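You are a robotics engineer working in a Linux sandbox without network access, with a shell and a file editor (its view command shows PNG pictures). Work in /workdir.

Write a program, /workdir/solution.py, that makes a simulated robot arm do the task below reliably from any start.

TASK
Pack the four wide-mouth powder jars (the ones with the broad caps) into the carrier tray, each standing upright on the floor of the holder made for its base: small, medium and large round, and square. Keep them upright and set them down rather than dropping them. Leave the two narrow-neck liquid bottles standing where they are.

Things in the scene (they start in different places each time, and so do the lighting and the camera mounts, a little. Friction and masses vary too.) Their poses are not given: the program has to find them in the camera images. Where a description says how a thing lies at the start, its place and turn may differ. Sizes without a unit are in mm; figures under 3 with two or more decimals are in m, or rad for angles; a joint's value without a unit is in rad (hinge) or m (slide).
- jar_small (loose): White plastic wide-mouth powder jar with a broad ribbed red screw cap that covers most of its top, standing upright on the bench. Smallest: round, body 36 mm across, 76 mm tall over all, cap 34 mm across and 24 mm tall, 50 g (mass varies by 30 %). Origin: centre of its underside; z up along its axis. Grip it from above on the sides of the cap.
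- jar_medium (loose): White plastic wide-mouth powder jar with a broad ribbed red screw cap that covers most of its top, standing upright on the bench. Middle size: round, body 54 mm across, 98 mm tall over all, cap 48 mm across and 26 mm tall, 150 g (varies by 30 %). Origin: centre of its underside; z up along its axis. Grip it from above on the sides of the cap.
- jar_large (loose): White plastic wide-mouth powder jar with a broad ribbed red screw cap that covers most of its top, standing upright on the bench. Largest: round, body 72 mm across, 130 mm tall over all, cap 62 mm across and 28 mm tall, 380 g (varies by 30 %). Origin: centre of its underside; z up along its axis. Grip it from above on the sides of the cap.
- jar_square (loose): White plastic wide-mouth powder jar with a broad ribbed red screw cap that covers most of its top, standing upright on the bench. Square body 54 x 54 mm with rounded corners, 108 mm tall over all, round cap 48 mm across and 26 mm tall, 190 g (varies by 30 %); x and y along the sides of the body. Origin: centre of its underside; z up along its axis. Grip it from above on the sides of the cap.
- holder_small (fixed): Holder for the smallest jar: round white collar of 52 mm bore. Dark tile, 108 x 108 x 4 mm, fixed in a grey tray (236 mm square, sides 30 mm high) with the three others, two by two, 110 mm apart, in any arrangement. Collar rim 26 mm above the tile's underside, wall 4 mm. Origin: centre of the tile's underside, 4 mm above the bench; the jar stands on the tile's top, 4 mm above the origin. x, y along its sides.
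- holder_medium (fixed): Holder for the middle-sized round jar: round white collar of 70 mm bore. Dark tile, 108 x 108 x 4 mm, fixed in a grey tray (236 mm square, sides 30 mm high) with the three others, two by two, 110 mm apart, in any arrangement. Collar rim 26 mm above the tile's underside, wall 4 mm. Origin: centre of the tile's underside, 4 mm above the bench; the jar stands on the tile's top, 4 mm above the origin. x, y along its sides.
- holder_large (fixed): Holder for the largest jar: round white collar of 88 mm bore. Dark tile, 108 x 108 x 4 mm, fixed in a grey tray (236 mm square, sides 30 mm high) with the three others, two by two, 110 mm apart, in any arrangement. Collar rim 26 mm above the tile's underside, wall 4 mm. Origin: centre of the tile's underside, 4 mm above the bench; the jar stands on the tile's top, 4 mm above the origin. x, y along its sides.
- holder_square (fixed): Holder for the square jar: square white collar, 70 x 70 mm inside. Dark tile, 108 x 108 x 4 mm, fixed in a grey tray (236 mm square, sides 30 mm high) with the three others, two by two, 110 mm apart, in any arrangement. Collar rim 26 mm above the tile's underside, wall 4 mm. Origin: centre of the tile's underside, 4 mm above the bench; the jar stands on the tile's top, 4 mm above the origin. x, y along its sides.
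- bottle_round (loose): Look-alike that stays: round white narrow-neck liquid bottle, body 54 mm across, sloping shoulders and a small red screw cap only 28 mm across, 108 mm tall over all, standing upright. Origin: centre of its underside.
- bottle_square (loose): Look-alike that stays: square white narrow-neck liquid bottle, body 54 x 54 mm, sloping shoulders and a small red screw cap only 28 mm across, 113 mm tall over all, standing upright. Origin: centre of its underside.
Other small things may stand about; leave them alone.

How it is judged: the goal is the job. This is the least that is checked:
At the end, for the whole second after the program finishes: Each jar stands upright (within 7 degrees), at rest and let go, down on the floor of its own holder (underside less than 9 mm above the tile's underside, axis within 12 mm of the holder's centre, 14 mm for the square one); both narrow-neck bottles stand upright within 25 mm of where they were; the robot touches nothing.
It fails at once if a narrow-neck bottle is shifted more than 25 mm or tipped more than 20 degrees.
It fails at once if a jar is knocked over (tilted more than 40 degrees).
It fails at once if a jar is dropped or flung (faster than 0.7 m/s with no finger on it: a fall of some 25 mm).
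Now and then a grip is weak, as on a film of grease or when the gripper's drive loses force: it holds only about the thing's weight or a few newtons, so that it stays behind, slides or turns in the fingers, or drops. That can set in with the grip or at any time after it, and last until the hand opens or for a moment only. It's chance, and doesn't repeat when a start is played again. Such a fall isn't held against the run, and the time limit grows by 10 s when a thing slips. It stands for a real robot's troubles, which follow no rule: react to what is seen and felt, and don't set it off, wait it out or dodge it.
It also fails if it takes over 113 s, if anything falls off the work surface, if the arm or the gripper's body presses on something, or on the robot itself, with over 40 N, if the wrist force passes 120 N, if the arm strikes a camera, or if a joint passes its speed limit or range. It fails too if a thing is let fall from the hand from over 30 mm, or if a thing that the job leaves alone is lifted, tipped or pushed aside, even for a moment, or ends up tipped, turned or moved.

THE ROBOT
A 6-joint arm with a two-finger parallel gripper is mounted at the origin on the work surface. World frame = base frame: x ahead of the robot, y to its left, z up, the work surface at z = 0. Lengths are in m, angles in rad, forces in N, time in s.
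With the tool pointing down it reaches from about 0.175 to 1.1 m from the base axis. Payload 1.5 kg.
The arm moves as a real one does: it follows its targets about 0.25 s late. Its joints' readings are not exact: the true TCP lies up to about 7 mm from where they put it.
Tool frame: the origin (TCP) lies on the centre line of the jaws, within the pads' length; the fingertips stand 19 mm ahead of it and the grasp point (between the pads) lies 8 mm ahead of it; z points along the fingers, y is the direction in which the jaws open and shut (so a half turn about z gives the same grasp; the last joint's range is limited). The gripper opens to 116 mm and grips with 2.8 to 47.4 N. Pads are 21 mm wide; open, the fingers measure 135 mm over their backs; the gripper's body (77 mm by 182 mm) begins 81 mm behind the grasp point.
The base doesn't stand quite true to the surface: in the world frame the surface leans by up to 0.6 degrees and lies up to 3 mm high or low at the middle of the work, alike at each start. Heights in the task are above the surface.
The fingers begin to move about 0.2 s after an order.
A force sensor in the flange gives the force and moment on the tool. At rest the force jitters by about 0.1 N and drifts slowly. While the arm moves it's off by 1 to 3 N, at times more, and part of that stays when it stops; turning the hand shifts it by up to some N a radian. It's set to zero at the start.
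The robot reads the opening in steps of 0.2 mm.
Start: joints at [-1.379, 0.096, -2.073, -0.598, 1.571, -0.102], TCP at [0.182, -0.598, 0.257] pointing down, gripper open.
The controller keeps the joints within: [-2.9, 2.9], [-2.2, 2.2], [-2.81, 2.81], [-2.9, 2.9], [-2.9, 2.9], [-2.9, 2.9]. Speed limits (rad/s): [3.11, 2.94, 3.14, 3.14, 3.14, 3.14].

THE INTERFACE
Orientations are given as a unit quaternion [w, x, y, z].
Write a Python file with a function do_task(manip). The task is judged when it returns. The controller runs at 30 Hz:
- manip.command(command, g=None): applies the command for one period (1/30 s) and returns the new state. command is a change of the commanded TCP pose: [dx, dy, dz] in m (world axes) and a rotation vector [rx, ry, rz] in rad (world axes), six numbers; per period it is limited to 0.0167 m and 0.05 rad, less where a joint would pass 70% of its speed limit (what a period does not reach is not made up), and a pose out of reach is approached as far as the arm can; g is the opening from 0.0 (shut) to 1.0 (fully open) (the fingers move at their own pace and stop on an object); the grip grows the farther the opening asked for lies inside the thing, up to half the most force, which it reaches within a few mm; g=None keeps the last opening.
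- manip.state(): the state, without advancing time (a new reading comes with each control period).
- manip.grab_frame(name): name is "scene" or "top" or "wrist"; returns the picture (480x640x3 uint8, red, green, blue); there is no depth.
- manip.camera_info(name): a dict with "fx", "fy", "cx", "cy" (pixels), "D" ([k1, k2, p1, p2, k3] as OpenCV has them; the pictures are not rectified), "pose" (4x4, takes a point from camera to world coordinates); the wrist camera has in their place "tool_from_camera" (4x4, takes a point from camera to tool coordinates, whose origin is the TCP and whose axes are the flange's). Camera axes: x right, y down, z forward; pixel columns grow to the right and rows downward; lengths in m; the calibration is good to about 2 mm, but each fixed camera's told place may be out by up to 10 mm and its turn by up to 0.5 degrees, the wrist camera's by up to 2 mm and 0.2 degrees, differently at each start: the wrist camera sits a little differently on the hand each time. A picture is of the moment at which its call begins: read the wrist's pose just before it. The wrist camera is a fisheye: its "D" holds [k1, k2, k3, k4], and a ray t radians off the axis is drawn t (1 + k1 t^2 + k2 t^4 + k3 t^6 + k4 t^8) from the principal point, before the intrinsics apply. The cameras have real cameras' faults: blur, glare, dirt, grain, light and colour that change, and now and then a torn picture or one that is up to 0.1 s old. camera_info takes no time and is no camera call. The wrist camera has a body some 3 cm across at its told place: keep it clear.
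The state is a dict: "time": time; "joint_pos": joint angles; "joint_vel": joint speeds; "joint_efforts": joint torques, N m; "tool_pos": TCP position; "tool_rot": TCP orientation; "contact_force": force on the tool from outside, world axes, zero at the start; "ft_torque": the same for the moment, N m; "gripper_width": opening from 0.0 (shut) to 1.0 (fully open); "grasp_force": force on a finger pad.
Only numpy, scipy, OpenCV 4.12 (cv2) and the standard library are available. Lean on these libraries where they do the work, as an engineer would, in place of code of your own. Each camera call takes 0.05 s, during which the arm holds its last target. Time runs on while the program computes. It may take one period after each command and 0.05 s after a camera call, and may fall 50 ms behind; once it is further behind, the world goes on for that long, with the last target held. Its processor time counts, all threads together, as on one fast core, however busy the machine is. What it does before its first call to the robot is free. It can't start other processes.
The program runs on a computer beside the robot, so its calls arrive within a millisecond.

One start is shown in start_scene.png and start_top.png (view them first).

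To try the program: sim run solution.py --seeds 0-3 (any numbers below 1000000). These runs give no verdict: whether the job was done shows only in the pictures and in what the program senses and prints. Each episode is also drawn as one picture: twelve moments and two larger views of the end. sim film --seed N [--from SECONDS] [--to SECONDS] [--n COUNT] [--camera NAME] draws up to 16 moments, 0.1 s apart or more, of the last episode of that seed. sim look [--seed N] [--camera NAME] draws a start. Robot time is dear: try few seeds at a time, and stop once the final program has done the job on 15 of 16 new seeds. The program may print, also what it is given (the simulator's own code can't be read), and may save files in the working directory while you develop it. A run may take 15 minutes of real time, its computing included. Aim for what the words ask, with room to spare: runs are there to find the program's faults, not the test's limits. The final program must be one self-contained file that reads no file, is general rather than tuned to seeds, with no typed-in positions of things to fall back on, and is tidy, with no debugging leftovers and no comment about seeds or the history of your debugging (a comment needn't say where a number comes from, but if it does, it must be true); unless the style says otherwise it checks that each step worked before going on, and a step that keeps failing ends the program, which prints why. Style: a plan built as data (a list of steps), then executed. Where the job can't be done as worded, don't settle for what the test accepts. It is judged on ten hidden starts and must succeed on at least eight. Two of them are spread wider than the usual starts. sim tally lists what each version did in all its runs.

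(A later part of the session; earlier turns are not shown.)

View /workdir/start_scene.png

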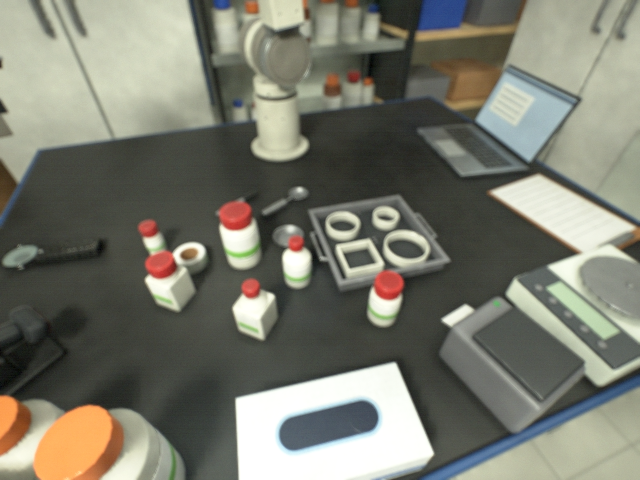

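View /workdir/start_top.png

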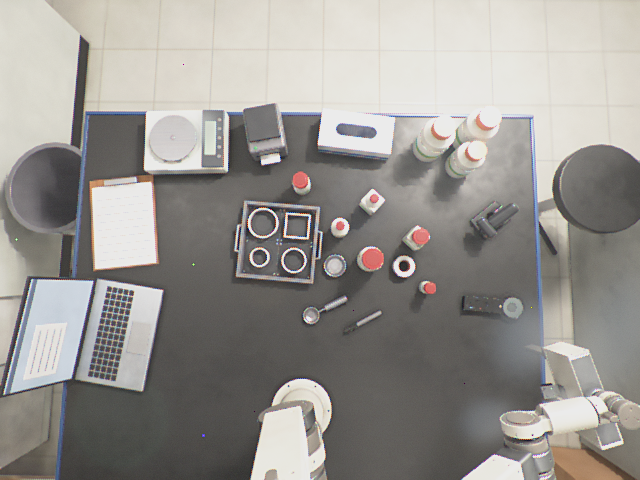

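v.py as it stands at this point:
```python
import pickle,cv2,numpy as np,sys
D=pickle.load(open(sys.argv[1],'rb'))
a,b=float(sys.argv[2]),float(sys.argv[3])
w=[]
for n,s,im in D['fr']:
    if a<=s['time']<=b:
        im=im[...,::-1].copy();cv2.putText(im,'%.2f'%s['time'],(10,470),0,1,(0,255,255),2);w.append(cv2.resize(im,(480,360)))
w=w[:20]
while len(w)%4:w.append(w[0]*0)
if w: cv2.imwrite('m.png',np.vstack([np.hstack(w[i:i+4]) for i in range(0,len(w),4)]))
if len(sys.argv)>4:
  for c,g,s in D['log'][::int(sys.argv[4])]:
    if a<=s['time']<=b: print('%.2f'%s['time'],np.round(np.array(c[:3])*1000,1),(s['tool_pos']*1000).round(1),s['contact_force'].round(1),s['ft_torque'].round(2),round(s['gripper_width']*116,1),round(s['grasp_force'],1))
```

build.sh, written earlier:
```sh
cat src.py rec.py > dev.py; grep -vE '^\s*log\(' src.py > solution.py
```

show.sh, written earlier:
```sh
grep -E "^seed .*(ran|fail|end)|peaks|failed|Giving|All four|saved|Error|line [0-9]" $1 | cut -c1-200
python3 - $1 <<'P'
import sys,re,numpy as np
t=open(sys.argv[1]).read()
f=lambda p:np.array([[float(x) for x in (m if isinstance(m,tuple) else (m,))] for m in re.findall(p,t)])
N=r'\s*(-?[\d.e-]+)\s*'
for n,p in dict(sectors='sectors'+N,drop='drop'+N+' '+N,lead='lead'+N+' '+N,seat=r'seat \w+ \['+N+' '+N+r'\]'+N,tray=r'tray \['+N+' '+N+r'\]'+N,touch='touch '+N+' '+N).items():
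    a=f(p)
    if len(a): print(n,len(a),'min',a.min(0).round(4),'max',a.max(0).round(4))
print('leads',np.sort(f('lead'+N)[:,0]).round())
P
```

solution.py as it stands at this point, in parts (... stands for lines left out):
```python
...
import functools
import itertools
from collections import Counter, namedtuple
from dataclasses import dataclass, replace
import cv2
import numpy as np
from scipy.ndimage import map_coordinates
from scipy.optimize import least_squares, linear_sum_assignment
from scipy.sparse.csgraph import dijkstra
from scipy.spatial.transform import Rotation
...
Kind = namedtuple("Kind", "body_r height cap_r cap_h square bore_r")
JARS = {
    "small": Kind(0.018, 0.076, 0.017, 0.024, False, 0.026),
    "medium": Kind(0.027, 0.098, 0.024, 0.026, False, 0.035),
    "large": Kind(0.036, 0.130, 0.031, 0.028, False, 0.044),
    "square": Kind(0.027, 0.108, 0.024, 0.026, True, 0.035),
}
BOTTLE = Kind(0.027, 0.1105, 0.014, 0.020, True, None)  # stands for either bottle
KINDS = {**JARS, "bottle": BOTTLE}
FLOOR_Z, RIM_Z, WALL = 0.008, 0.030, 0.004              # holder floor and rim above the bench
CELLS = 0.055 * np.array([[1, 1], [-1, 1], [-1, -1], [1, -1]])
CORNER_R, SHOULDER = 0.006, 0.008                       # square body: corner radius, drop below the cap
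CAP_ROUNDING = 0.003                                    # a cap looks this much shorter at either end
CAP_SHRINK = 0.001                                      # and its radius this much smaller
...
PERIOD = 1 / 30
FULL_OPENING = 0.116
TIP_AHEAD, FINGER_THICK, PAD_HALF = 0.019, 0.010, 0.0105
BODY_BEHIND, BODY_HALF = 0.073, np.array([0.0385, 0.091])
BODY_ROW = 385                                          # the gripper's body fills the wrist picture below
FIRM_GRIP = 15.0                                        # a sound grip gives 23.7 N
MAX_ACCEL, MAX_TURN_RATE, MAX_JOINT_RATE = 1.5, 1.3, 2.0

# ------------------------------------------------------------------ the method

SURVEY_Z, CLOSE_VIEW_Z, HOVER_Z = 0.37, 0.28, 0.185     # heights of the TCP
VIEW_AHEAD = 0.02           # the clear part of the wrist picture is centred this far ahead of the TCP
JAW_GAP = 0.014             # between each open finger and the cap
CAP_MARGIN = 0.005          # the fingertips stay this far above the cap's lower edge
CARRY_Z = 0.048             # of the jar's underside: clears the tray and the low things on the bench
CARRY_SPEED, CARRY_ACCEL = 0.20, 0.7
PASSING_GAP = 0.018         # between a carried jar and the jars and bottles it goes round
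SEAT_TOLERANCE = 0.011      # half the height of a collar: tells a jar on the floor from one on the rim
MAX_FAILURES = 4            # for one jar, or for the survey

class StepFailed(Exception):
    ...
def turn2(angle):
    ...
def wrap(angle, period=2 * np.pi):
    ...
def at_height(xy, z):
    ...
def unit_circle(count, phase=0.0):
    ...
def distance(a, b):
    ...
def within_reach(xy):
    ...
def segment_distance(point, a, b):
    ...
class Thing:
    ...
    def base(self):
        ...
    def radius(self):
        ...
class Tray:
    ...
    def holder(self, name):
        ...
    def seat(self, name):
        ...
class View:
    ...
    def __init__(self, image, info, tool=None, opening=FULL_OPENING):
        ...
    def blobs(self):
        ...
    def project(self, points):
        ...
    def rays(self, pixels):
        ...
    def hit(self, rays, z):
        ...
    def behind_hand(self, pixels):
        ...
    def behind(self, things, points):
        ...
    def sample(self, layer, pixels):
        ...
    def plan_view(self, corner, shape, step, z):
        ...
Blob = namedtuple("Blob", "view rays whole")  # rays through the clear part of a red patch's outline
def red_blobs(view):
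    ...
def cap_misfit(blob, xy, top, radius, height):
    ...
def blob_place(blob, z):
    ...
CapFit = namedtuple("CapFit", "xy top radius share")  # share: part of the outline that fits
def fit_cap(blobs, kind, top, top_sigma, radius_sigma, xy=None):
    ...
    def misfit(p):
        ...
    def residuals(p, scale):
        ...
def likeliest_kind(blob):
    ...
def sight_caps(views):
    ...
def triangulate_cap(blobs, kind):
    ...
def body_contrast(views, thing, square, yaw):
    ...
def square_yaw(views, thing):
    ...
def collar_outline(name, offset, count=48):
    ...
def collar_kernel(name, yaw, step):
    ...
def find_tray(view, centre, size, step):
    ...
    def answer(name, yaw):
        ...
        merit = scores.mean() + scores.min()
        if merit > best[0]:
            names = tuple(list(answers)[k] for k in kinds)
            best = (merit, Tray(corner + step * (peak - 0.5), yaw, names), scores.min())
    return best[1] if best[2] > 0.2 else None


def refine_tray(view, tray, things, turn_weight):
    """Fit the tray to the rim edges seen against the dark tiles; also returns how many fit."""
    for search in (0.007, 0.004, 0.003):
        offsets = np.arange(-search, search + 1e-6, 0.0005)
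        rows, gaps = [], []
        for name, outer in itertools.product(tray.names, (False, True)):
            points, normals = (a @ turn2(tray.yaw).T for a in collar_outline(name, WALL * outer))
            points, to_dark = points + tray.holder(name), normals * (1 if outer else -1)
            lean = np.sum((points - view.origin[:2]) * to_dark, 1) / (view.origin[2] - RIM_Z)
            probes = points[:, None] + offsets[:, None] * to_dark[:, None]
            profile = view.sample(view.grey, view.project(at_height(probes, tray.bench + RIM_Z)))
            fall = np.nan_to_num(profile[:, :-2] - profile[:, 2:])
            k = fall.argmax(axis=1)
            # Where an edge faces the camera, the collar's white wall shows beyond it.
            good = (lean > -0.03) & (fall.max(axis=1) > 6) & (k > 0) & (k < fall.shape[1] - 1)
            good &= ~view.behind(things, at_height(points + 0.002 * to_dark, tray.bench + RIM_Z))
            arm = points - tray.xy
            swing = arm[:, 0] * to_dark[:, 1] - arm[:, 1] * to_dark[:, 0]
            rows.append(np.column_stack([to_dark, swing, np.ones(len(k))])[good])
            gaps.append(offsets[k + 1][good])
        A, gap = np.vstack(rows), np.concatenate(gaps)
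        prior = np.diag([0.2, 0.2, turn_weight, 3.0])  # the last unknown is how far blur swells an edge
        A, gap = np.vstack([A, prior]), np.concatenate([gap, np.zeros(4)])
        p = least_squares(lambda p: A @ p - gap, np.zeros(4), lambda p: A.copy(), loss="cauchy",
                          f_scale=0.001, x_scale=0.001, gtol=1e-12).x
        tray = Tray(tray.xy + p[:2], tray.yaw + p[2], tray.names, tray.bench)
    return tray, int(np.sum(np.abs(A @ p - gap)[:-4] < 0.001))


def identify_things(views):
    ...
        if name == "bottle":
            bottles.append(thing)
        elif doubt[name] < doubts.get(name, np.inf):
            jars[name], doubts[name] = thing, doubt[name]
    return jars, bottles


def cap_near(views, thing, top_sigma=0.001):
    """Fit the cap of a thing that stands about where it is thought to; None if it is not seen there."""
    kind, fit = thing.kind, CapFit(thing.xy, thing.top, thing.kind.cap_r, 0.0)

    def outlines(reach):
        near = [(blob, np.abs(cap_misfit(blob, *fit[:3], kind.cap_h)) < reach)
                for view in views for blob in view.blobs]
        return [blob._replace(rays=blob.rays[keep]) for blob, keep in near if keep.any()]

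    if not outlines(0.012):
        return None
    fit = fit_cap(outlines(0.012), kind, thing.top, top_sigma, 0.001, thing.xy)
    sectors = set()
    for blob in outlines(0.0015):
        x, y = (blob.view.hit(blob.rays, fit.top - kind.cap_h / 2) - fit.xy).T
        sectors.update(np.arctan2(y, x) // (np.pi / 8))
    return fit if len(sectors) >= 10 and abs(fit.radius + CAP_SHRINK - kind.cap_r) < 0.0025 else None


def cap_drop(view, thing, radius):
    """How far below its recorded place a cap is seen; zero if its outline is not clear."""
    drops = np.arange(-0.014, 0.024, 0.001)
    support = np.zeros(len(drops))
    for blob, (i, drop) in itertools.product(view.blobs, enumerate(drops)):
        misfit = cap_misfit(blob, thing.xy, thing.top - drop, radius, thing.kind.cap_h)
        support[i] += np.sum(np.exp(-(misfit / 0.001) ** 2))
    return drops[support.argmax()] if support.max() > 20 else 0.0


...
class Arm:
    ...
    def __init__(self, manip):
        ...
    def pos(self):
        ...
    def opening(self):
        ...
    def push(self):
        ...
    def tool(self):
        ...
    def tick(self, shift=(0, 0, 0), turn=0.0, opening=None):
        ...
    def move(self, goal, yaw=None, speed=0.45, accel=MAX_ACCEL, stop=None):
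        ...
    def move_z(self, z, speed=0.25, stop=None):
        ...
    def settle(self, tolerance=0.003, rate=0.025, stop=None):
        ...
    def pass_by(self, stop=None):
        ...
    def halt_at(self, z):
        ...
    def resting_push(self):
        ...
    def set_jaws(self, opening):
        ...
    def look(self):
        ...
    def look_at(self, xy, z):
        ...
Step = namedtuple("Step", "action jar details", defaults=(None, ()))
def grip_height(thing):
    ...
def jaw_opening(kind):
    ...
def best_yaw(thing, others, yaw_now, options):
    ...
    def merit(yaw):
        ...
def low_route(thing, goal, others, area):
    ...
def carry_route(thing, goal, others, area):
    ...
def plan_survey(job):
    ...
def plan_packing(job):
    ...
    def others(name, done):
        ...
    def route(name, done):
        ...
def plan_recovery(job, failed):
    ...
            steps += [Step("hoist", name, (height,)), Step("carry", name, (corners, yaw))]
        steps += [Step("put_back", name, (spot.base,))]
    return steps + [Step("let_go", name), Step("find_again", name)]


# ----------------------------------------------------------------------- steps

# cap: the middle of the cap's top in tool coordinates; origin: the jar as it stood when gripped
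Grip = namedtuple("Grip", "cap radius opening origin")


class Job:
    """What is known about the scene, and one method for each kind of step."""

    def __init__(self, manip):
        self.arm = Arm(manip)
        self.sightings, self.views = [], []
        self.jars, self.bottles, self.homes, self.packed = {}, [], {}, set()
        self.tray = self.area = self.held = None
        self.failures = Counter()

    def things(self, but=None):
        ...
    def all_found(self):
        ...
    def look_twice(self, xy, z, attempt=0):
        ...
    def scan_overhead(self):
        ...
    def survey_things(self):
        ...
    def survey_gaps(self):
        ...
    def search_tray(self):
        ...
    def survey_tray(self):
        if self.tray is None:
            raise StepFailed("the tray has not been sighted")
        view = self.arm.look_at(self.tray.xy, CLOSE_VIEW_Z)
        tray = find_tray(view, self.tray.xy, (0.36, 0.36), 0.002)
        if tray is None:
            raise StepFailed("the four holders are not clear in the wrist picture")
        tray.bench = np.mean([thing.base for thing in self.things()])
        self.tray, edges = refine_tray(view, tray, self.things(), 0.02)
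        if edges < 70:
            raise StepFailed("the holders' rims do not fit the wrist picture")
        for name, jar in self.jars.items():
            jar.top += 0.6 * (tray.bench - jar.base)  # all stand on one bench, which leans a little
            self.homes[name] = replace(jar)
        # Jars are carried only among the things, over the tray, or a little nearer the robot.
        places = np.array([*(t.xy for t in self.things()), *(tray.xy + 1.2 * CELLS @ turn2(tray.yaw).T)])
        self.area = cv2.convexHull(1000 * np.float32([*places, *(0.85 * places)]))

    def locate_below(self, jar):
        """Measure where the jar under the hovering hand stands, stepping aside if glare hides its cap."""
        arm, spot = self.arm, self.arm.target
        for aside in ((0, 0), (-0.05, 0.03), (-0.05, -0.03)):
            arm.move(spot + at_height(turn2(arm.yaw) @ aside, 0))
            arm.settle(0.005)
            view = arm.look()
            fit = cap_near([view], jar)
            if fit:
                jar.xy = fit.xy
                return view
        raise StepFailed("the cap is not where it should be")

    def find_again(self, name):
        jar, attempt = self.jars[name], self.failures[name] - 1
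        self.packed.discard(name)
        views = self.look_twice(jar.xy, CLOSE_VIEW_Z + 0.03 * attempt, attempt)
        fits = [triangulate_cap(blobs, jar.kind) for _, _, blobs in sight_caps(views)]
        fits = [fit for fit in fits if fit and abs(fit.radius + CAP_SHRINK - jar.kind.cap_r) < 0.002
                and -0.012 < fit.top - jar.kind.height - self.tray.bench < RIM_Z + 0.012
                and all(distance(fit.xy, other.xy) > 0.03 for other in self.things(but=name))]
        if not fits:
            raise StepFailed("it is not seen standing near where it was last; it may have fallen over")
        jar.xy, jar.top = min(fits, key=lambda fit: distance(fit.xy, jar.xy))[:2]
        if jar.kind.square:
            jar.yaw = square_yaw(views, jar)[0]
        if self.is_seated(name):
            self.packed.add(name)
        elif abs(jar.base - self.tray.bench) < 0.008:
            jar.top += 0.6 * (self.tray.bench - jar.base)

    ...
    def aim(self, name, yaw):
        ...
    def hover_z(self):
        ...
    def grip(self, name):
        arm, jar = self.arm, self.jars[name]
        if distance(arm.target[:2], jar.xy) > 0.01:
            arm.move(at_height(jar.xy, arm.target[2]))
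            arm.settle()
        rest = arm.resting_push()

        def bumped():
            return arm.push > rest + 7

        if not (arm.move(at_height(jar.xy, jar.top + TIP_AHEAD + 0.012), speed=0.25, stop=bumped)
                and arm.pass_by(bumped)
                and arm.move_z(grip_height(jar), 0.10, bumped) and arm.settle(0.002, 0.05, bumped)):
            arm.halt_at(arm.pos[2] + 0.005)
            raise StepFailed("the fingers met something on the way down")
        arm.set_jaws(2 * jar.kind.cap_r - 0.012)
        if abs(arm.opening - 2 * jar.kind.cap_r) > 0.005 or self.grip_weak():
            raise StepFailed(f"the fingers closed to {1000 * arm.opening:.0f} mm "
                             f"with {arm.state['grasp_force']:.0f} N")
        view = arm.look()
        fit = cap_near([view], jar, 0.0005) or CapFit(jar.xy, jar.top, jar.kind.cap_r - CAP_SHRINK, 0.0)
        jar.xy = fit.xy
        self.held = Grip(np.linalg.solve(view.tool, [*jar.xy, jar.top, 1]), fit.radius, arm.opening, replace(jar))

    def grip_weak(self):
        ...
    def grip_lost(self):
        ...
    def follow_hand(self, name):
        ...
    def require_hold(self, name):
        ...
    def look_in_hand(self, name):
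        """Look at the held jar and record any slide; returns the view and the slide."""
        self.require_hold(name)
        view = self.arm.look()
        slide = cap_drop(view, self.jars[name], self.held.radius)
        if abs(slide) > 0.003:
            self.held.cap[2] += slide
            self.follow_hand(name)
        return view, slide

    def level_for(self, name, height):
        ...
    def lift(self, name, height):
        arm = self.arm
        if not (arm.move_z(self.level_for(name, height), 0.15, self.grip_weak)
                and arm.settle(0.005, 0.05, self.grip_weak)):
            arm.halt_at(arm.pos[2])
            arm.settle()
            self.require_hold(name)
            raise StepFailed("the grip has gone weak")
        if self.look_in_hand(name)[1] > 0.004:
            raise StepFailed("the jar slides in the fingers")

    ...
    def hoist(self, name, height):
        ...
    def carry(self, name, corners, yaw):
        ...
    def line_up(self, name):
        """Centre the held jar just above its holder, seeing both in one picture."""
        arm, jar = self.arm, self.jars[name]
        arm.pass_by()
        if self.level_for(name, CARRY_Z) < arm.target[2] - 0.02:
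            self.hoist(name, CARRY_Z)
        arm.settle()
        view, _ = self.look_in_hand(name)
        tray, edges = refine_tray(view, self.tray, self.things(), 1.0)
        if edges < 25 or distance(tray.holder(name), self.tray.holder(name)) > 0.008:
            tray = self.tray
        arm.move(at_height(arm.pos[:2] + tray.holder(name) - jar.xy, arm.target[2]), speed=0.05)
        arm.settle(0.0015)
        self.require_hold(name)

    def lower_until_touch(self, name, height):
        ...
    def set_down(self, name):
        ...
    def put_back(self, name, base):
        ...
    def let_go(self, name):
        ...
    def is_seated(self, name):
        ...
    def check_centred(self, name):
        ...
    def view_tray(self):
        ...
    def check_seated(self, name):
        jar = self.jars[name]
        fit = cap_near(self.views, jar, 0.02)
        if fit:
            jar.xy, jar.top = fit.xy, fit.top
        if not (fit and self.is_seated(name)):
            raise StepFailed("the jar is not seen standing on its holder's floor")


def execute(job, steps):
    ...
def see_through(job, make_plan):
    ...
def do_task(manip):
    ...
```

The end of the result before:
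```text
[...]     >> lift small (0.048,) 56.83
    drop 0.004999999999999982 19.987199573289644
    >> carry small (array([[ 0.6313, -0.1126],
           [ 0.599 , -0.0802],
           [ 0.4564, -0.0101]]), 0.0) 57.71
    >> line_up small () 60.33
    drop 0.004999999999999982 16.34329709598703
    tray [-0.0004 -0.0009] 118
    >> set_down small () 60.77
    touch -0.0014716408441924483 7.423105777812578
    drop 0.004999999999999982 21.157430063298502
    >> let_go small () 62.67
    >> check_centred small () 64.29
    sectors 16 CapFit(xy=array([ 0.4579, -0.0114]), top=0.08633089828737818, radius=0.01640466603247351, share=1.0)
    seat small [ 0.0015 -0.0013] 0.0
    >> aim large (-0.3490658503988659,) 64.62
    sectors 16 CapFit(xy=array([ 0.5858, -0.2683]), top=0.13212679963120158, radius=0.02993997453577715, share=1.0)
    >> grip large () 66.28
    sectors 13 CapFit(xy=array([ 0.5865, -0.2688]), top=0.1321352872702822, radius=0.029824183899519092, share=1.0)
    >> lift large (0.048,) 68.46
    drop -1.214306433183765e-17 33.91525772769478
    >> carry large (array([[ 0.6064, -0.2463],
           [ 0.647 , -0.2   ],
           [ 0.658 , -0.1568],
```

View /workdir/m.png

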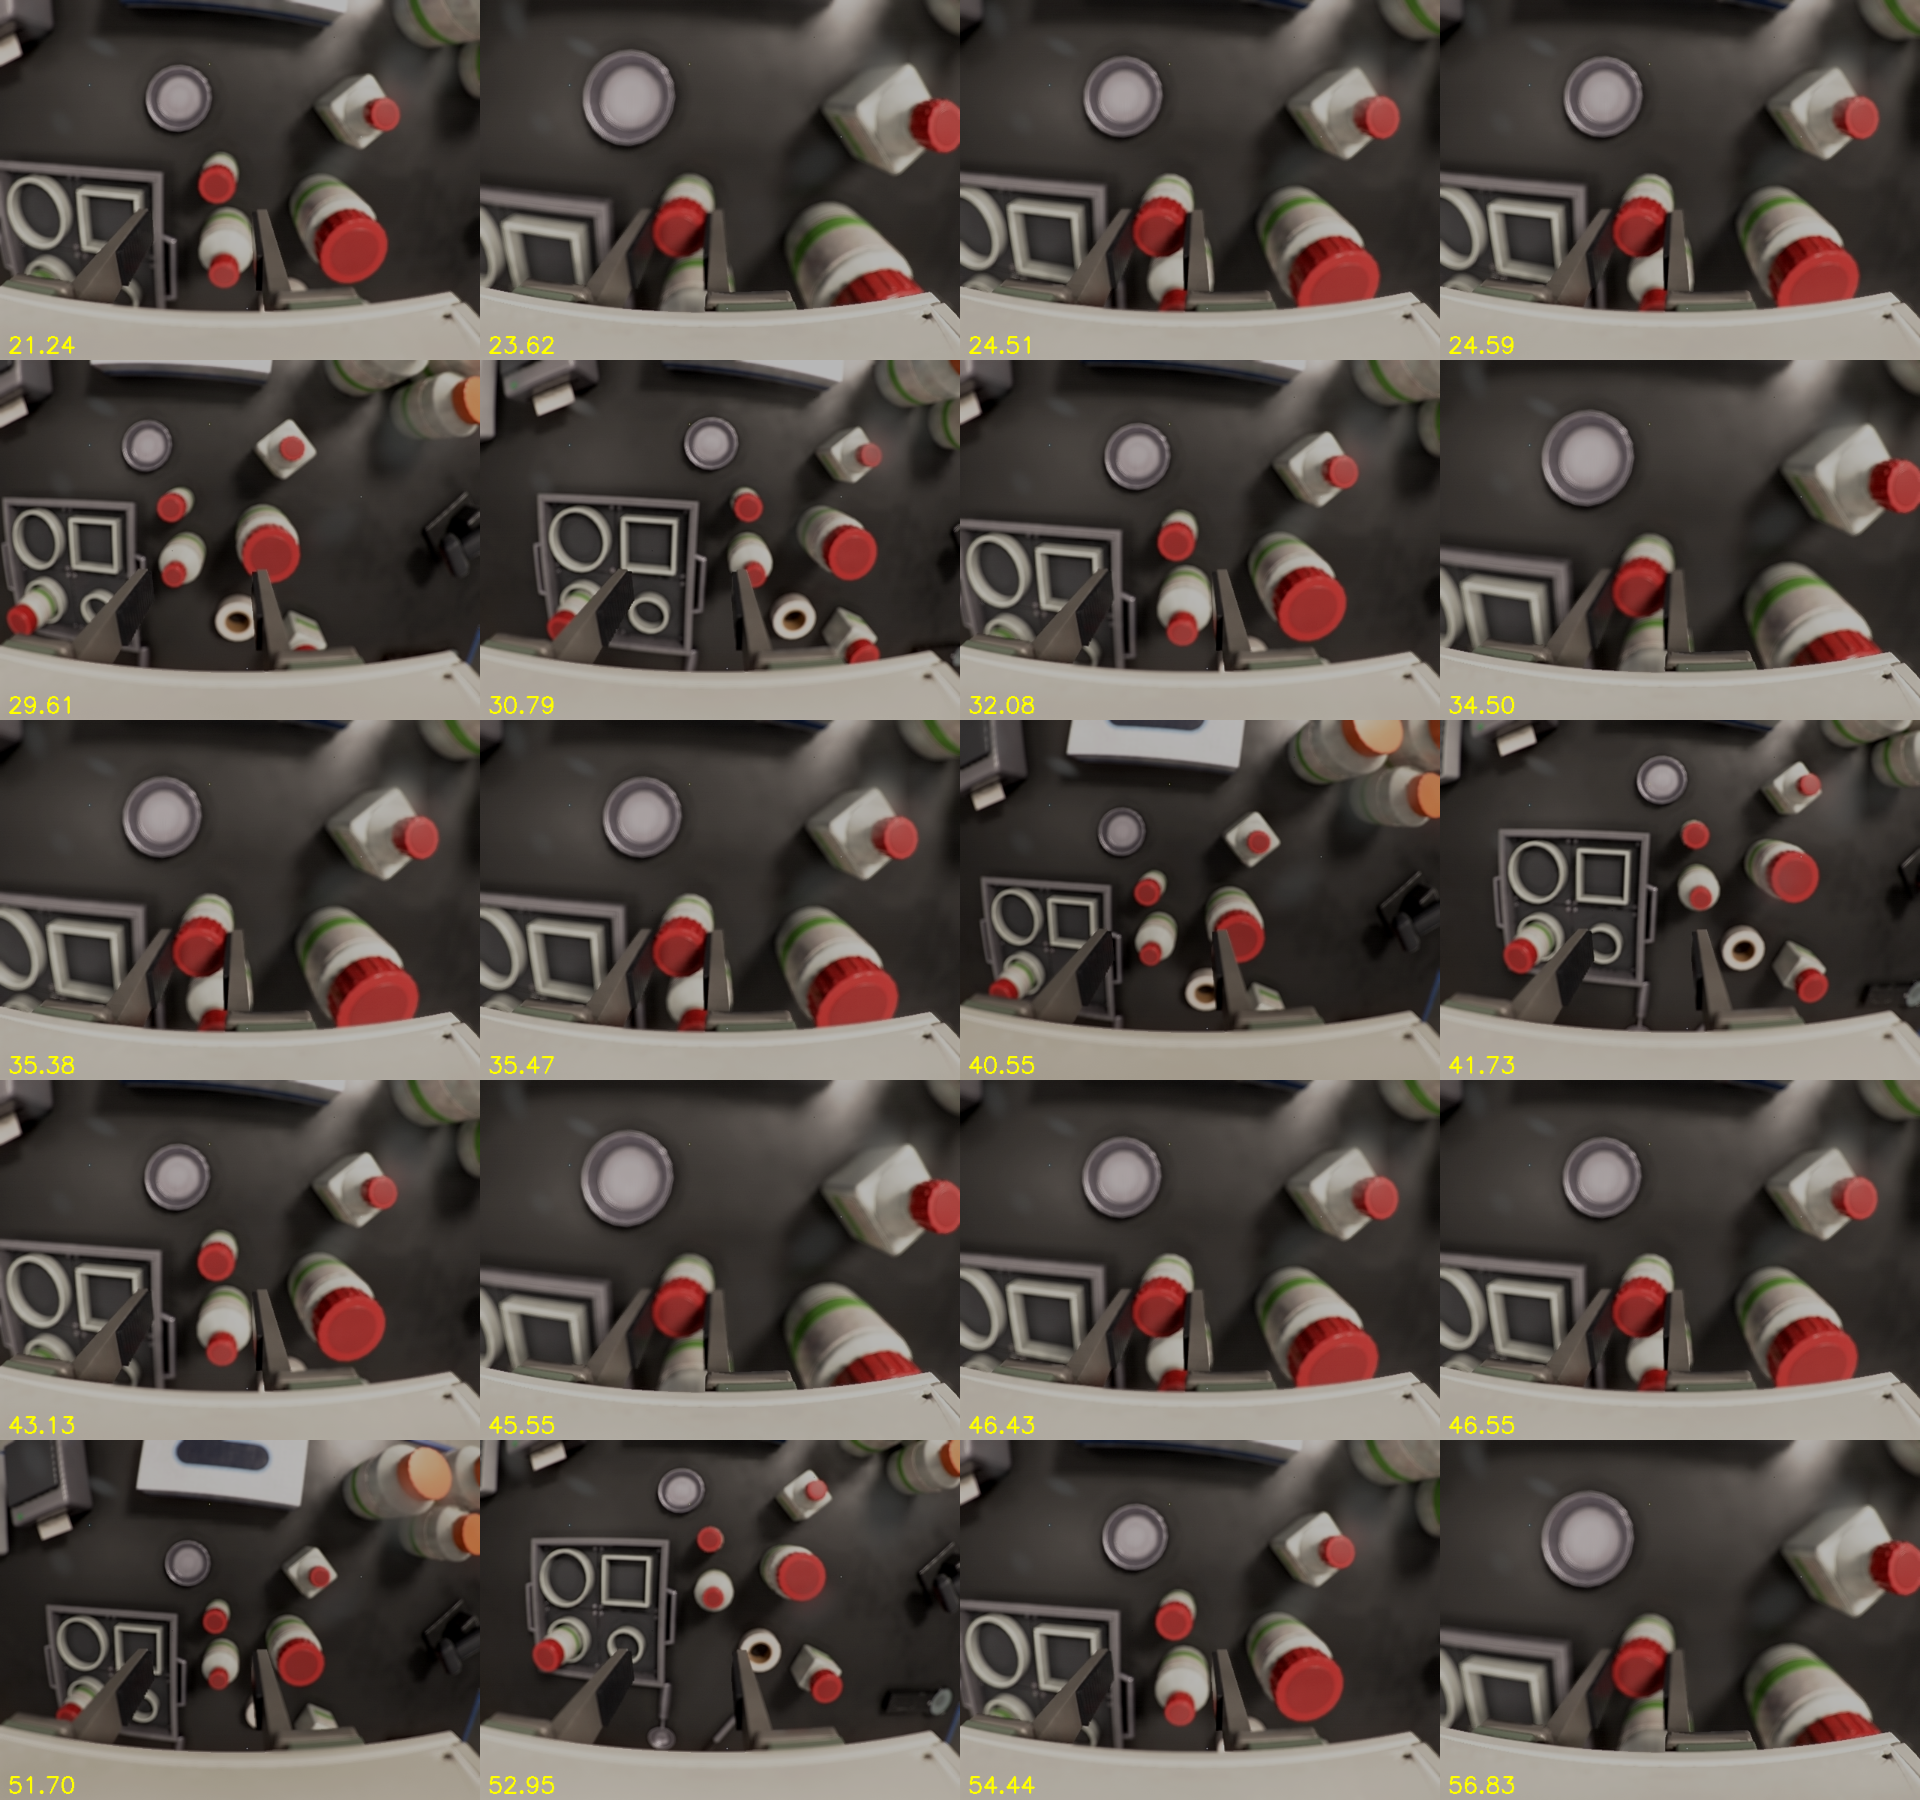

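```bash
cd /workdir; cat src.py > probe2.py; cat >> probe2.py <<'E'
def log(*a): pass
def do_task(m):
    job=Job(m); see_through(job,plan_survey); arm=job.arm
    print('bench',job.tray.bench)
    arm.tick(opening=0.0)
    for n,j in job.jars.items():
        arm.move(at_height(j.xy,HOVER_Z)); arm.settle()
        arm.move_z(j.top+TIP_AHEAD+0.008); arm.settle(0.0015)
        r=arm.resting_push()
        while arm.push<r+2 and arm.pos[2]>j.top: arm.tick((0,0,-0.0004))
        print(n,j.xy.round(3),'estimated top %.4f touched %.4f'%(j.top,arm.pos[2]-TIP_AHEAD))
        arm.halt_at(arm.pos[2]+0.003); arm.move_z(HOVER_Z); arm.pass_by()
E
sim run probe2.py --seeds 1-2;  sim run probe2.py --seeds 25
```

```text
seed 1: ran (29.07 s, 0.54 s of it while the program computed)
  peaks (forces smoothed over 0.04 s; joint_speed as a share of its limit): {'wrist_N': 16.51, 'joint_speed': 0.25}
  printed:
    bench 0.0031017373306000337
    medium [ 0.656 -0.133] estimated top 0.1024 touched 0.0944
    large [ 0.649 -0.029] estimated top 0.1332 touched 0.1263
    square [ 0.539 -0.023] estimated top 0.1115 touched 0.1039
    small [ 0.472 -0.087] estimated top 0.0792 touched 0.0717
seed 2: ran (29.63 s, 0.53 s of it while the program computed)
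  peaks (forces smoothed over 0.04 s; joint_speed as a share of its limit): {'wrist_N': 11.77, 'joint_speed': 0.26}
  printed:
    bench 0.0010902279182323713
    small [ 0.541 -0.27 ] estimated top 0.0779 touched 0.0718
    large [ 0.524 -0.446] estimated top 0.1297 touched 0.1252
    medium [ 0.539 -0.104] estimated top 0.0991 touched 0.0939
    square [ 0.437 -0.287] estimated top 0.1093 touched 0.1032
seed 1 drawn, picture: /workdir/pics/film_20_1.png
seed 2 drawn, picture: /workdir/pics/film_20_2.png
2 run
seed 25: ran (30.12 s, 0.48 s of it while the program computed)
  peaks (forces smoothed over 0.04 s; joint_speed as a share of its limit): {'wrist_N': 12.87, 'joint_speed': 0.24}
  printed:
    bench 0.002255748306690779
    large [ 0.586 -0.267] estimated top 0.1321 touched 0.1258
    small [ 0.629 -0.15 ] estimated top 0.0787 touched 0.0723
    square [ 0.42  -0.325] estimated top 0.1102 touched 0.1030
    medium [ 0.389 -0.157] estimated top 0.1001 touched 0.0931
seed 25 drawn, picture: /workdir/pics/film_21_25.png
1 run
```

```bash
cd /workdir; python3 - <<'E'
s=open('src.py').read()
def rep(x,y):
    global s
    assert s.count(x)==1,(s.count(x),x)
    s=s.replace(x,y)
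rep('''def refine_tray(view, tray, things, turn_weight):
    """Fit the tray to the rim edges seen against the dark tiles; also returns how many fit."""
''','''def refine_tray(view, tray, things, shift_only):
    """Fit the tray to the rim edges seen against the dark tiles; also returns how many fit."""
    # The unknowns: x, y, yaw, height, and how far blur swells a bright edge.
    prior = np.diag([0.2, 0.2, 1.0, 10.0, 3.0] if shift_only else [0.2, 0.2, 0.02, 0.1, 3.0])
''')
rep("swing, np.ones","swing, lean, np.ones")
rep('''        A, gap = np.vstack(rows), np.concatenate(gaps)
        prior = np.diag([0.2, 0.2, turn_weight, 3.0])  # the last unknown is how far blur swells an edge
        A, gap = np.vstack([A, prior]), np.concatenate([gap, np.zeros(4)])
''','''        A, gap = np.vstack([*rows, prior]), np.concatenate([*gaps, np.zeros(5)])
''')
rep("np.zeros(4), lambda","np.zeros(5), lambda")
rep("tray.names, tray.bench)","tray.names, tray.bench + p[3])")
rep("[:-4]","[:-5]")
rep('''        tray.bench = np.mean([thing.base for thing in self.things()])
        self.tray, edges = refine_tray(view, tray, self.things(), 0.02)
        log(self.tray, edges)
        if edges < 70:
            raise StepFailed("the holders' rims do not fit the wrist picture")
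        for name, jar in self.jars.items():
            jar.top += 0.6 * (tray.bench - jar.base)  # all stand on one bench, which leans a little
            self.homes[name] = replace(jar)
''','''        tray, edges = refine_tray(view, tray, self.things(), shift_only=False)
        # Triangulated caps come out too high; the tray's known size gives the truer height.
        self.cap_bias = np.mean([thing.base for thing in self.things()]) - tray.bench
        log('bias', self.cap_bias, tray, edges)
        if edges < 70 or abs(self.cap_bias) > 0.016:
            raise StepFailed("the holders' rims do not fit the wrist picture")
        self.tray = tray
        for thing in self.things():
            thing.top -= self.cap_bias
            self.stand_on_bench(thing)
        self.homes = {name: replace(jar) for name, jar in self.jars.items()}
''')
rep('''    def locate_below''','''    def stand_on_bench(self, thing):
        """Draw a measured height most of the way to the bench's, which leans only a little."""
        thing.top += 0.7 * (self.tray.bench - thing.base)

    def locate_below''')
rep("            jar.top += 0.6 * (self.tray.bench - jar.base)\n","            self.stand_on_bench(jar)\n")
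rep('''        fits = [fit for fit in fits if fit and abs(fit.radius''','''        fits = [fit._replace(top=fit.top - self.cap_bias) for fit in fits if fit]
        fits = [fit for fit in fits if abs(fit.radius''')
rep("jar.xy, jar.top = fit.xy, fit.top\n","jar.xy, jar.top = fit.xy, fit.top - self.cap_bias\n")
rep("        self.failures = Counter()\n","        self.cap_bias = 0.0\n        self.failures = Counter()\n")
rep("self.things(), 1.0)","self.things(), shift_only=True)")
# in-hand measurement is differential
rep("def cap_near(views, thing, top_sigma=0.001):","def cap_near(views, thing, top_sigma=0.001, min_sectors=10):")
rep("    return fit if len(sectors) >= 10 and abs(fit.radius + CAP_SHRINK - kind.cap_r) < 0.0025 else None",
"    right_size = abs(fit.radius + CAP_SHRINK - kind.cap_r) < 0.0025\n    return fit if right_size and len(sectors) >= min_sectors else None  # of 16 round the outline")
rep("support.max() > 20","support.max() > 15")
rep('''        fit = cap_near([view], jar, 0.0005) or CapFit(jar.xy, jar.top, jar.kind.cap_r - CAP_SHRINK, 0.0)
        jar.xy = fit.xy
        self.held = Grip(np.linalg.solve(view.tool, [*jar.xy, jar.top, 1]), fit.radius, arm.opening, replace(jar))
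''','''        fit = cap_near([view], jar, 0.0005, min_sectors=7)
        log('inhand', fit and (fit.xy - jar.xy) @ turn2(arm.yaw))
        if fit:
            jar.xy = fit.xy
        cap = np.linalg.solve(view.tool, [*jar.xy, jar.top, 1])
        self.held = Grip(cap, fit.radius if fit else None, arm.opening, replace(jar))
''')
rep("# cap: the middle of the cap's top in tool coordinates; origin: the jar as it stood when gripped","# cap: the middle of the cap's top in tool coordinates; radius: as seen in the hand, None if glare hid it;\n# origin: the jar as it stood when gripped")
rep("slide = cap_drop(view, self.jars[name], self.held.radius)","slide = cap_drop(view, self.jars[name], self.held.radius) if self.held.radius else 0.0")
rep("[1] > 0.004:","[1] > 0.0055:")
open('src.py','w').write(s)
E
sh build.sh; cat > t6.py <<'E'
exec(open('src.py').read())
import pickle,glob
def log(*a): pass
np.set_printoptions(precision=4,suppress=True,legacy='1.25',linewidth=200)
def T(s):
    q=s['tool_rot'];M=np.eye(4);M[:3,:3]=Rotation.from_quat([*q[1:],q[0]]).as_matrix();M[:3,3]=s['tool_pos'];return M
for f in glob.glob('d/r_*'):
    D=pickle.load(open(f,'rb'))
    W=[x for x in D['fr'] if x[0]=='wrist']
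    k=[i for i,x in enumerate(W) if x[1]['tool_pos'][2]<0.3][0]
    V=[View(x[2],D['info']['wrist'],T(x[1])) for x in W[:k+1]]
    j,b=identify_things(V[:-1]);th=[*j.values(),*b]
    tr=find_tray(V[-1],V[-1].tool[:2,3]+(.02,0),(.36,.36),.002)
    tr,e=refine_tray(V[-1],tr,th,False)
    print(f,k,round(tr.bench,4),e,'bias',round(np.mean([t.base for t in th])-tr.bench,4))
E
python3 t6.py; python3 v.py d/r_450.pkl 0 80; grep -n "^seed 24: ran" -A60 o2.txt | grep -E ">>|sect" | head -24 | cut -c1-150
```

View /workdir/m.png

```text
d/r_35359.pkl 4 -0.0036 230 bias 0.0076
d/r_31535.pkl 4 -0.004 218 bias 0.0075
d/r_450.pkl 8 -0.0067 218 bias 0.0063
d/r_22976.pkl 4 -0.0043 196 bias 0.0064
d/r_7071.pkl 4 -0.0058 213 bias 0.0074
d/r_11415.pkl 4 -0.0058 218 bias 0.0058
d/r_6069.pkl 6 -0.0048 220 bias 0.0069
d/r_9484.pkl 4 -0.007 218 bias 0.0084
d/r_54180.pkl 4 -0.0058 229 bias 0.0069
d/r_52543.pkl 4 -0.005 207 bias 0.0081
d/r_67634.pkl 4 -0.0055 217 bias 0.0078
207-    >> scan_overhead None () 0.0
209-    >> survey_things None () 0.0
211-    >> survey_gaps None () 6.74
216-    >> survey_tray None () 12.49
219-    >> aim square (0.0,) 14.4
220-    sectors 7 CapFit(xy=array([ 0.3034, -0.3559]), top=0.10647606464791581, radius=0.022753014584617117, share=0.32786885245901637)
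221-    sectors 16 CapFit(xy=array([ 0.3047, -0.3566]), top=0.1064570418361693, radius=0.022725151427037734, share=0.9032258064516129)
223-    >> grip square () 18.1
224-    sectors 9 CapFit(xy=array([ 0.3049, -0.3565]), top=0.10644942688809333, radius=0.022278828438050756, share=0.4857142857142857)
225-    >> lift square (0.048,) 21.38
227-    >> carry square (array([[0.4358, 0.2808]]), 0.18652173122227622) 22.37
228-    >> line_up square () 27.32
231-    >> set_down square () 27.7
234-    >> let_go square () 29.7
235-    >> check_centred square () 31.15
236-    sectors 16 CapFit(xy=array([0.4367, 0.281 ]), top=0.11577806446546055, radius=0.022356440102666977, share=0.9508196721311475)
238-    >> aim medium (0.8726646259971648,) 31.45
239-    sectors 16 CapFit(xy=array([0.4741, 0.0056]), top=0.09720864413190548, radius=0.023266380440209376, share=0.984375)
240-    >> grip medium () 33.23
241-    sectors 9 CapFit(xy=array([0.475 , 0.0056]), top=0.0971972634811525, radius=0.023314827551549216, share=1.0)
242-    >> lift medium (0.048,) 35.55
244-    >> carry medium (array([[0.4348, 0.1708]]), 0.8726646259971648) 36.5
245-    >> line_up medium () 37.92
248-    >> set_down medium () 38.6
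```

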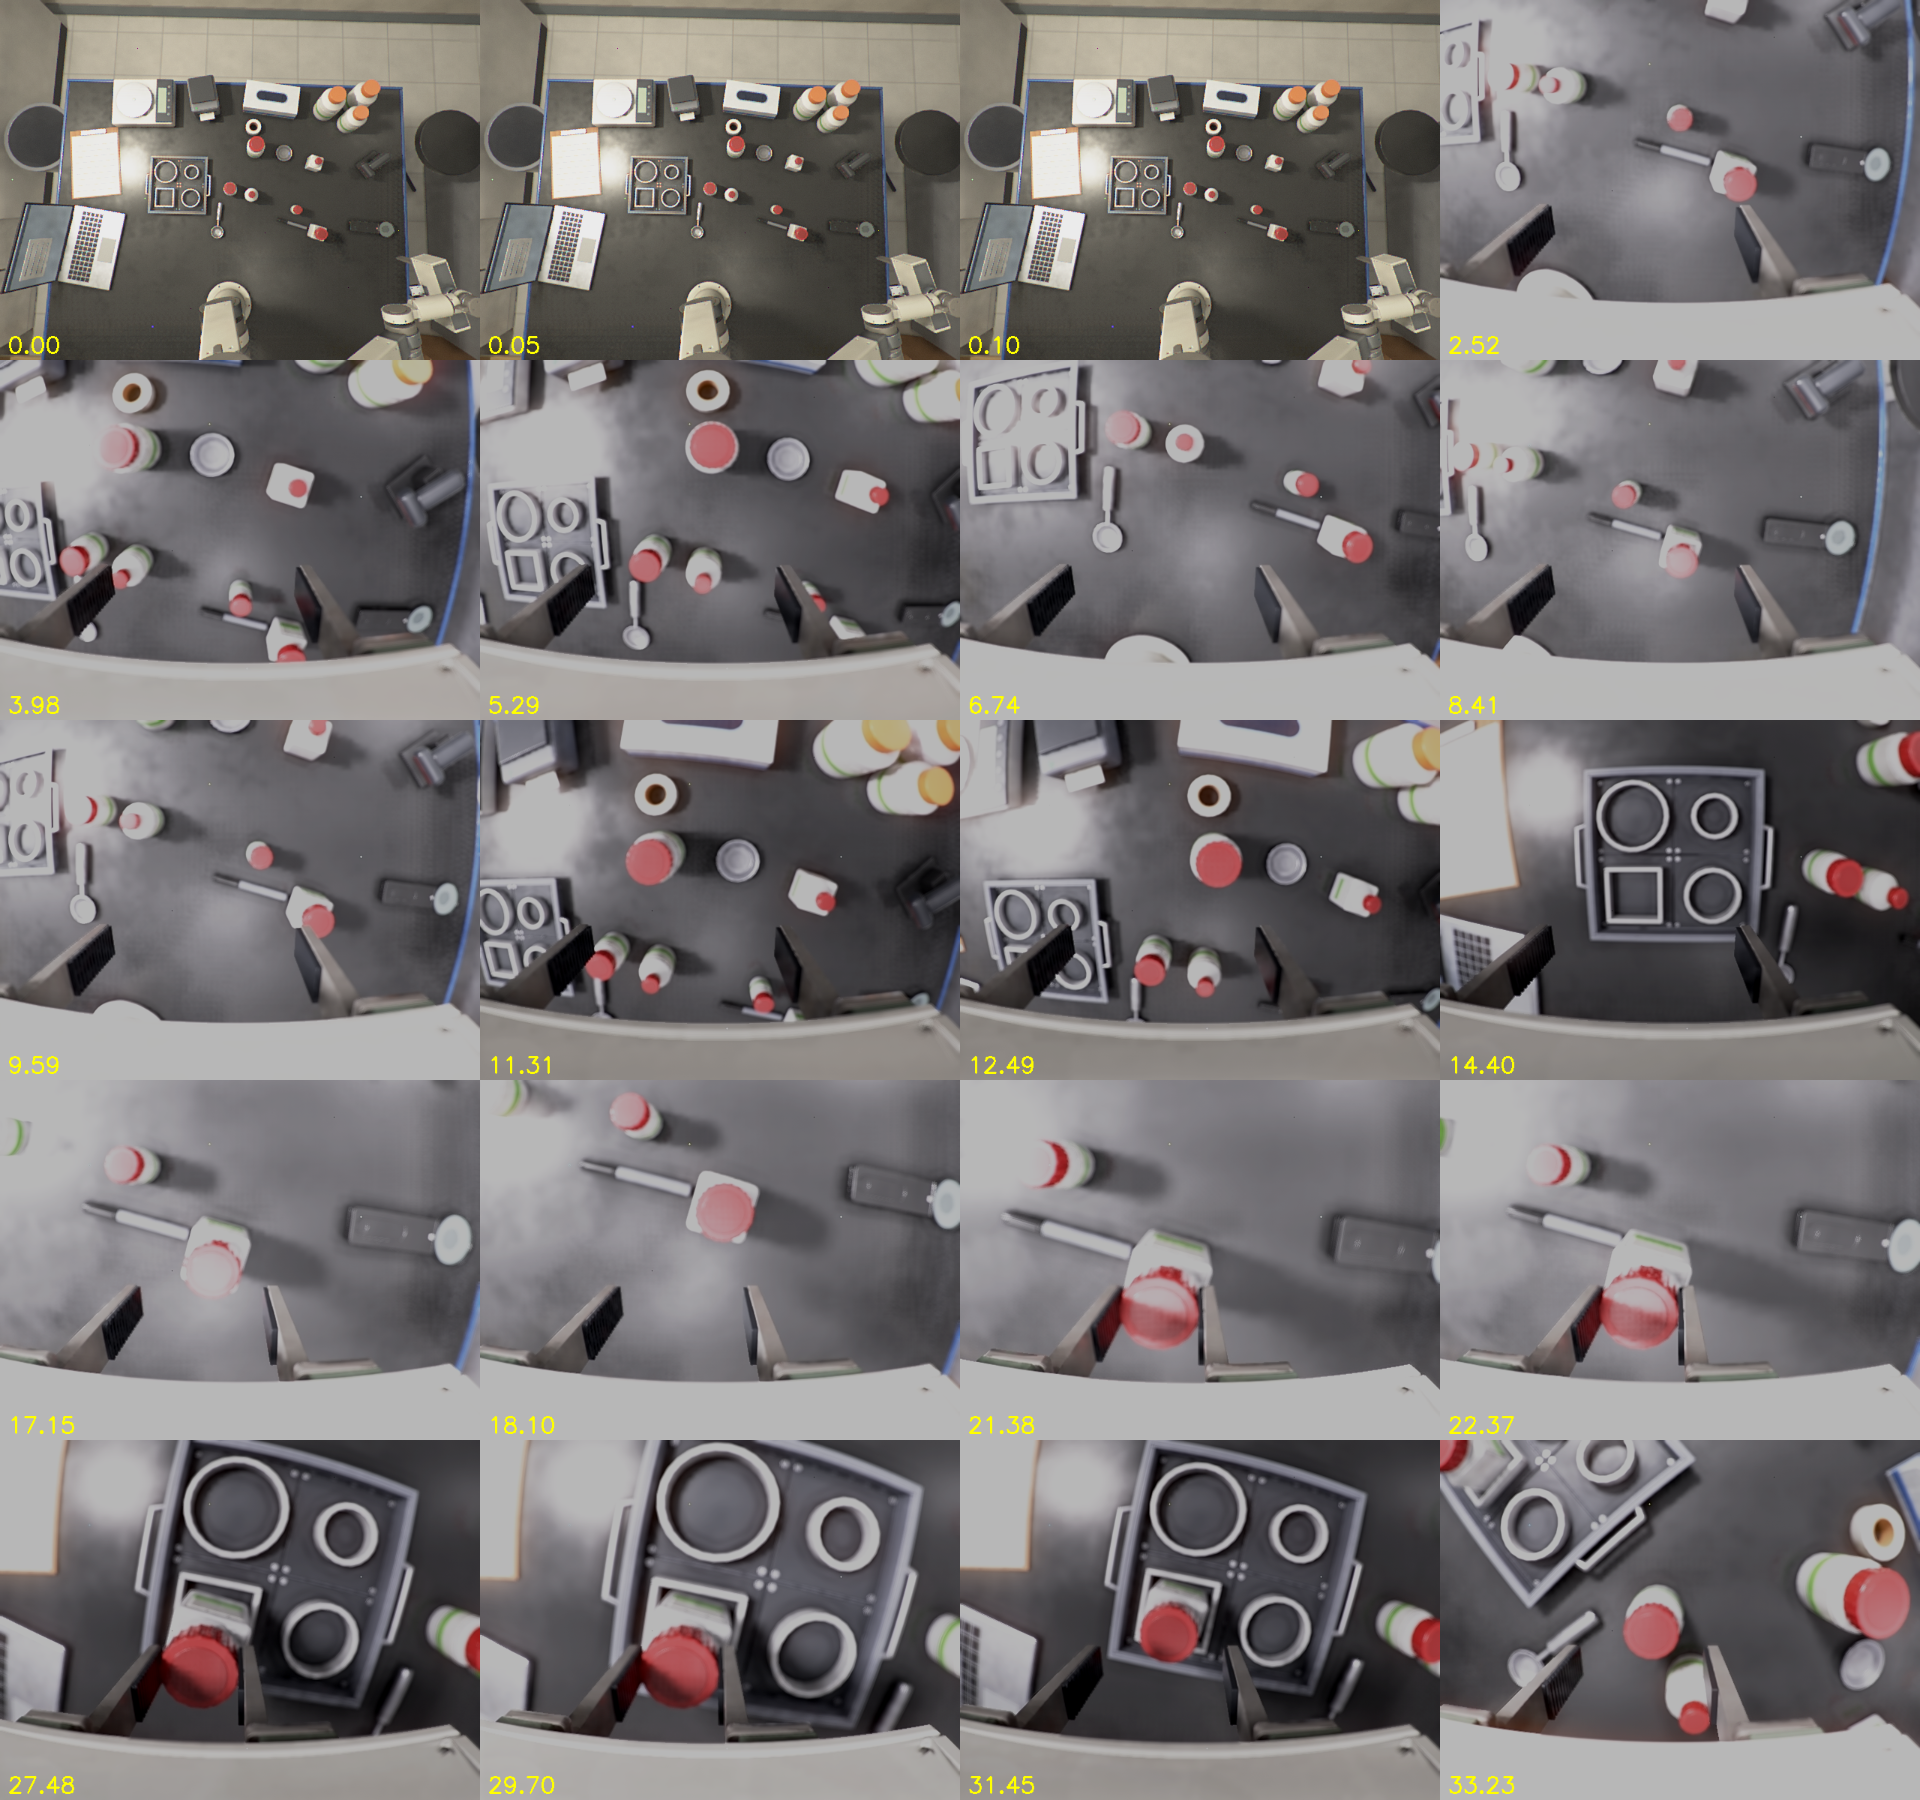

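```bash
cd /workdir; python3 - <<'E'
s=open('src.py').read()
def rep(x,y):
    global s
    assert s.count(x)==1,(s.count(x),x)
    s=s.replace(x,y)
rep("CAP_MARGIN = 0.005 ","CAP_MARGIN = 0.006 ")
rep('''        if fit:
            jar.xy = fit.xy
        cap =''','''        clear = fit is not None and fit.share > 0.7
        if clear:
            jar.xy = fit.xy
        cap =''')
rep("fit.radius if fit else None","fit.radius if clear else None")
open('src.py','w').write(s)
E
sed -i "s/touch='touch '+N+' '+N/touch='touch '+N+' '+N,inhand=r'inhand \\\\['+N+' '+N+r'\\\\]',bias='bias '+N/" show.sh
sh build.sh; sim run dev.py --seeds 100-107 > o3.txt; sh show.sh o3.txt
```

```text
seed 100: ran (65.75 s, 0.68 s of it while the program computed)
  peaks (forces smoothed over 0.04 s; joint_speed as a share of its limit): {'wrist_N': 16.78, 'joint_speed': 0.3}
    All four jars stand in their holders.
    saved d/r_4986.pkl t 64.35
seed 101: ran (70.58 s, 0.88 s of it while the program computed)
  peaks (forces smoothed over 0.04 s; joint_speed as a share of its limit): {'wrist_N': 12.29, 'joint_speed': 0.37}
    All four jars stand in their holders.
    saved d/r_9635.pkl t 69.175
seed 102: ran (71.44 s, 0.88 s of it while the program computed)
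  peaks (forces smoothed over 0.04 s; joint_speed as a share of its limit): {'wrist_N': 12.77, 'joint_speed': 0.37}
    All four jars stand in their holders.
    saved d/r_351.pkl t 69.9833
seed 103: ran (62.31 s, 0.94 s of it while the program computed)
  peaks (forces smoothed over 0.04 s; joint_speed as a share of its limit): {'wrist_N': 16.4, 'joint_speed': 0.29}
    All four jars stand in their holders.
    saved d/r_81375.pkl t 60.8833
seed 104: ran (65.14 s, 0.71 s of it while the program computed)
  peaks (forces smoothed over 0.04 s; joint_speed as a share of its limit): {'wrist_N': 17.41, 'joint_speed': 0.36}
    All four jars stand in their holders.
    saved d/r_90694.pkl t 63.7167
seed 105: ran (75.13 s, 0.86 s of it while the program computed)
  peaks (forces smoothed over 0.04 s; joint_speed as a share of its limit): {'wrist_N': 17.75, 'joint_speed': 0.58}
    All four jars stand in their holders.
    saved d/r_66788.pkl t 73.7167
seed 106: ran (71.64 s, 0.84 s of it while the program computed)
  peaks (forces smoothed over 0.04 s; joint_speed as a share of its limit): {'wrist_N': 12.66, 'joint_speed': 0.43}
    All four jars stand in their holders.
    saved d/r_31407.pkl t 70.2417
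seed 107: ran (65.18 s, 0.64 s of it while the program computed)
  peaks (forces smoothed over 0.04 s; joint_speed as a share of its limit): {'wrist_N': 11.19, 'joint_speed': 0.45}
    All four jars stand in their holders.
    saved d/r_27907.pkl t 63.7833
sectors 128 min [7.] max [16.]
drop 90 min [-4.00000e-03  1.46361e+01] max [3.0000e-03 3.5976e+01]
lead 24 min [-14.8604   0.0978] max [32.6295  0.1156]
seat 64 min [-0.0007 -0.0029 -0.0033] max [0.0041 0.002  0.0029]
tray 32 min [-1.6e-03 -1.4e-03  5.1e+01] max [1.60e-03 2.00e-03 1.93e+02]
touch 32 min [-0.0035  3.0198] max [1.200e-03 1.328e+01]
inhand 32 min [-0.0007 -0.0031] max [0.0015 0.0003]
bias 8 min [0.0062] max [0.0087]
leads [-15. -13. -13. -12. -12. -12. -12. -12. -10.  -6.  -6.  14.  14.  16.
  17.  19.  21.  22.  24.  24.  25.  25.  25.  33.]
```

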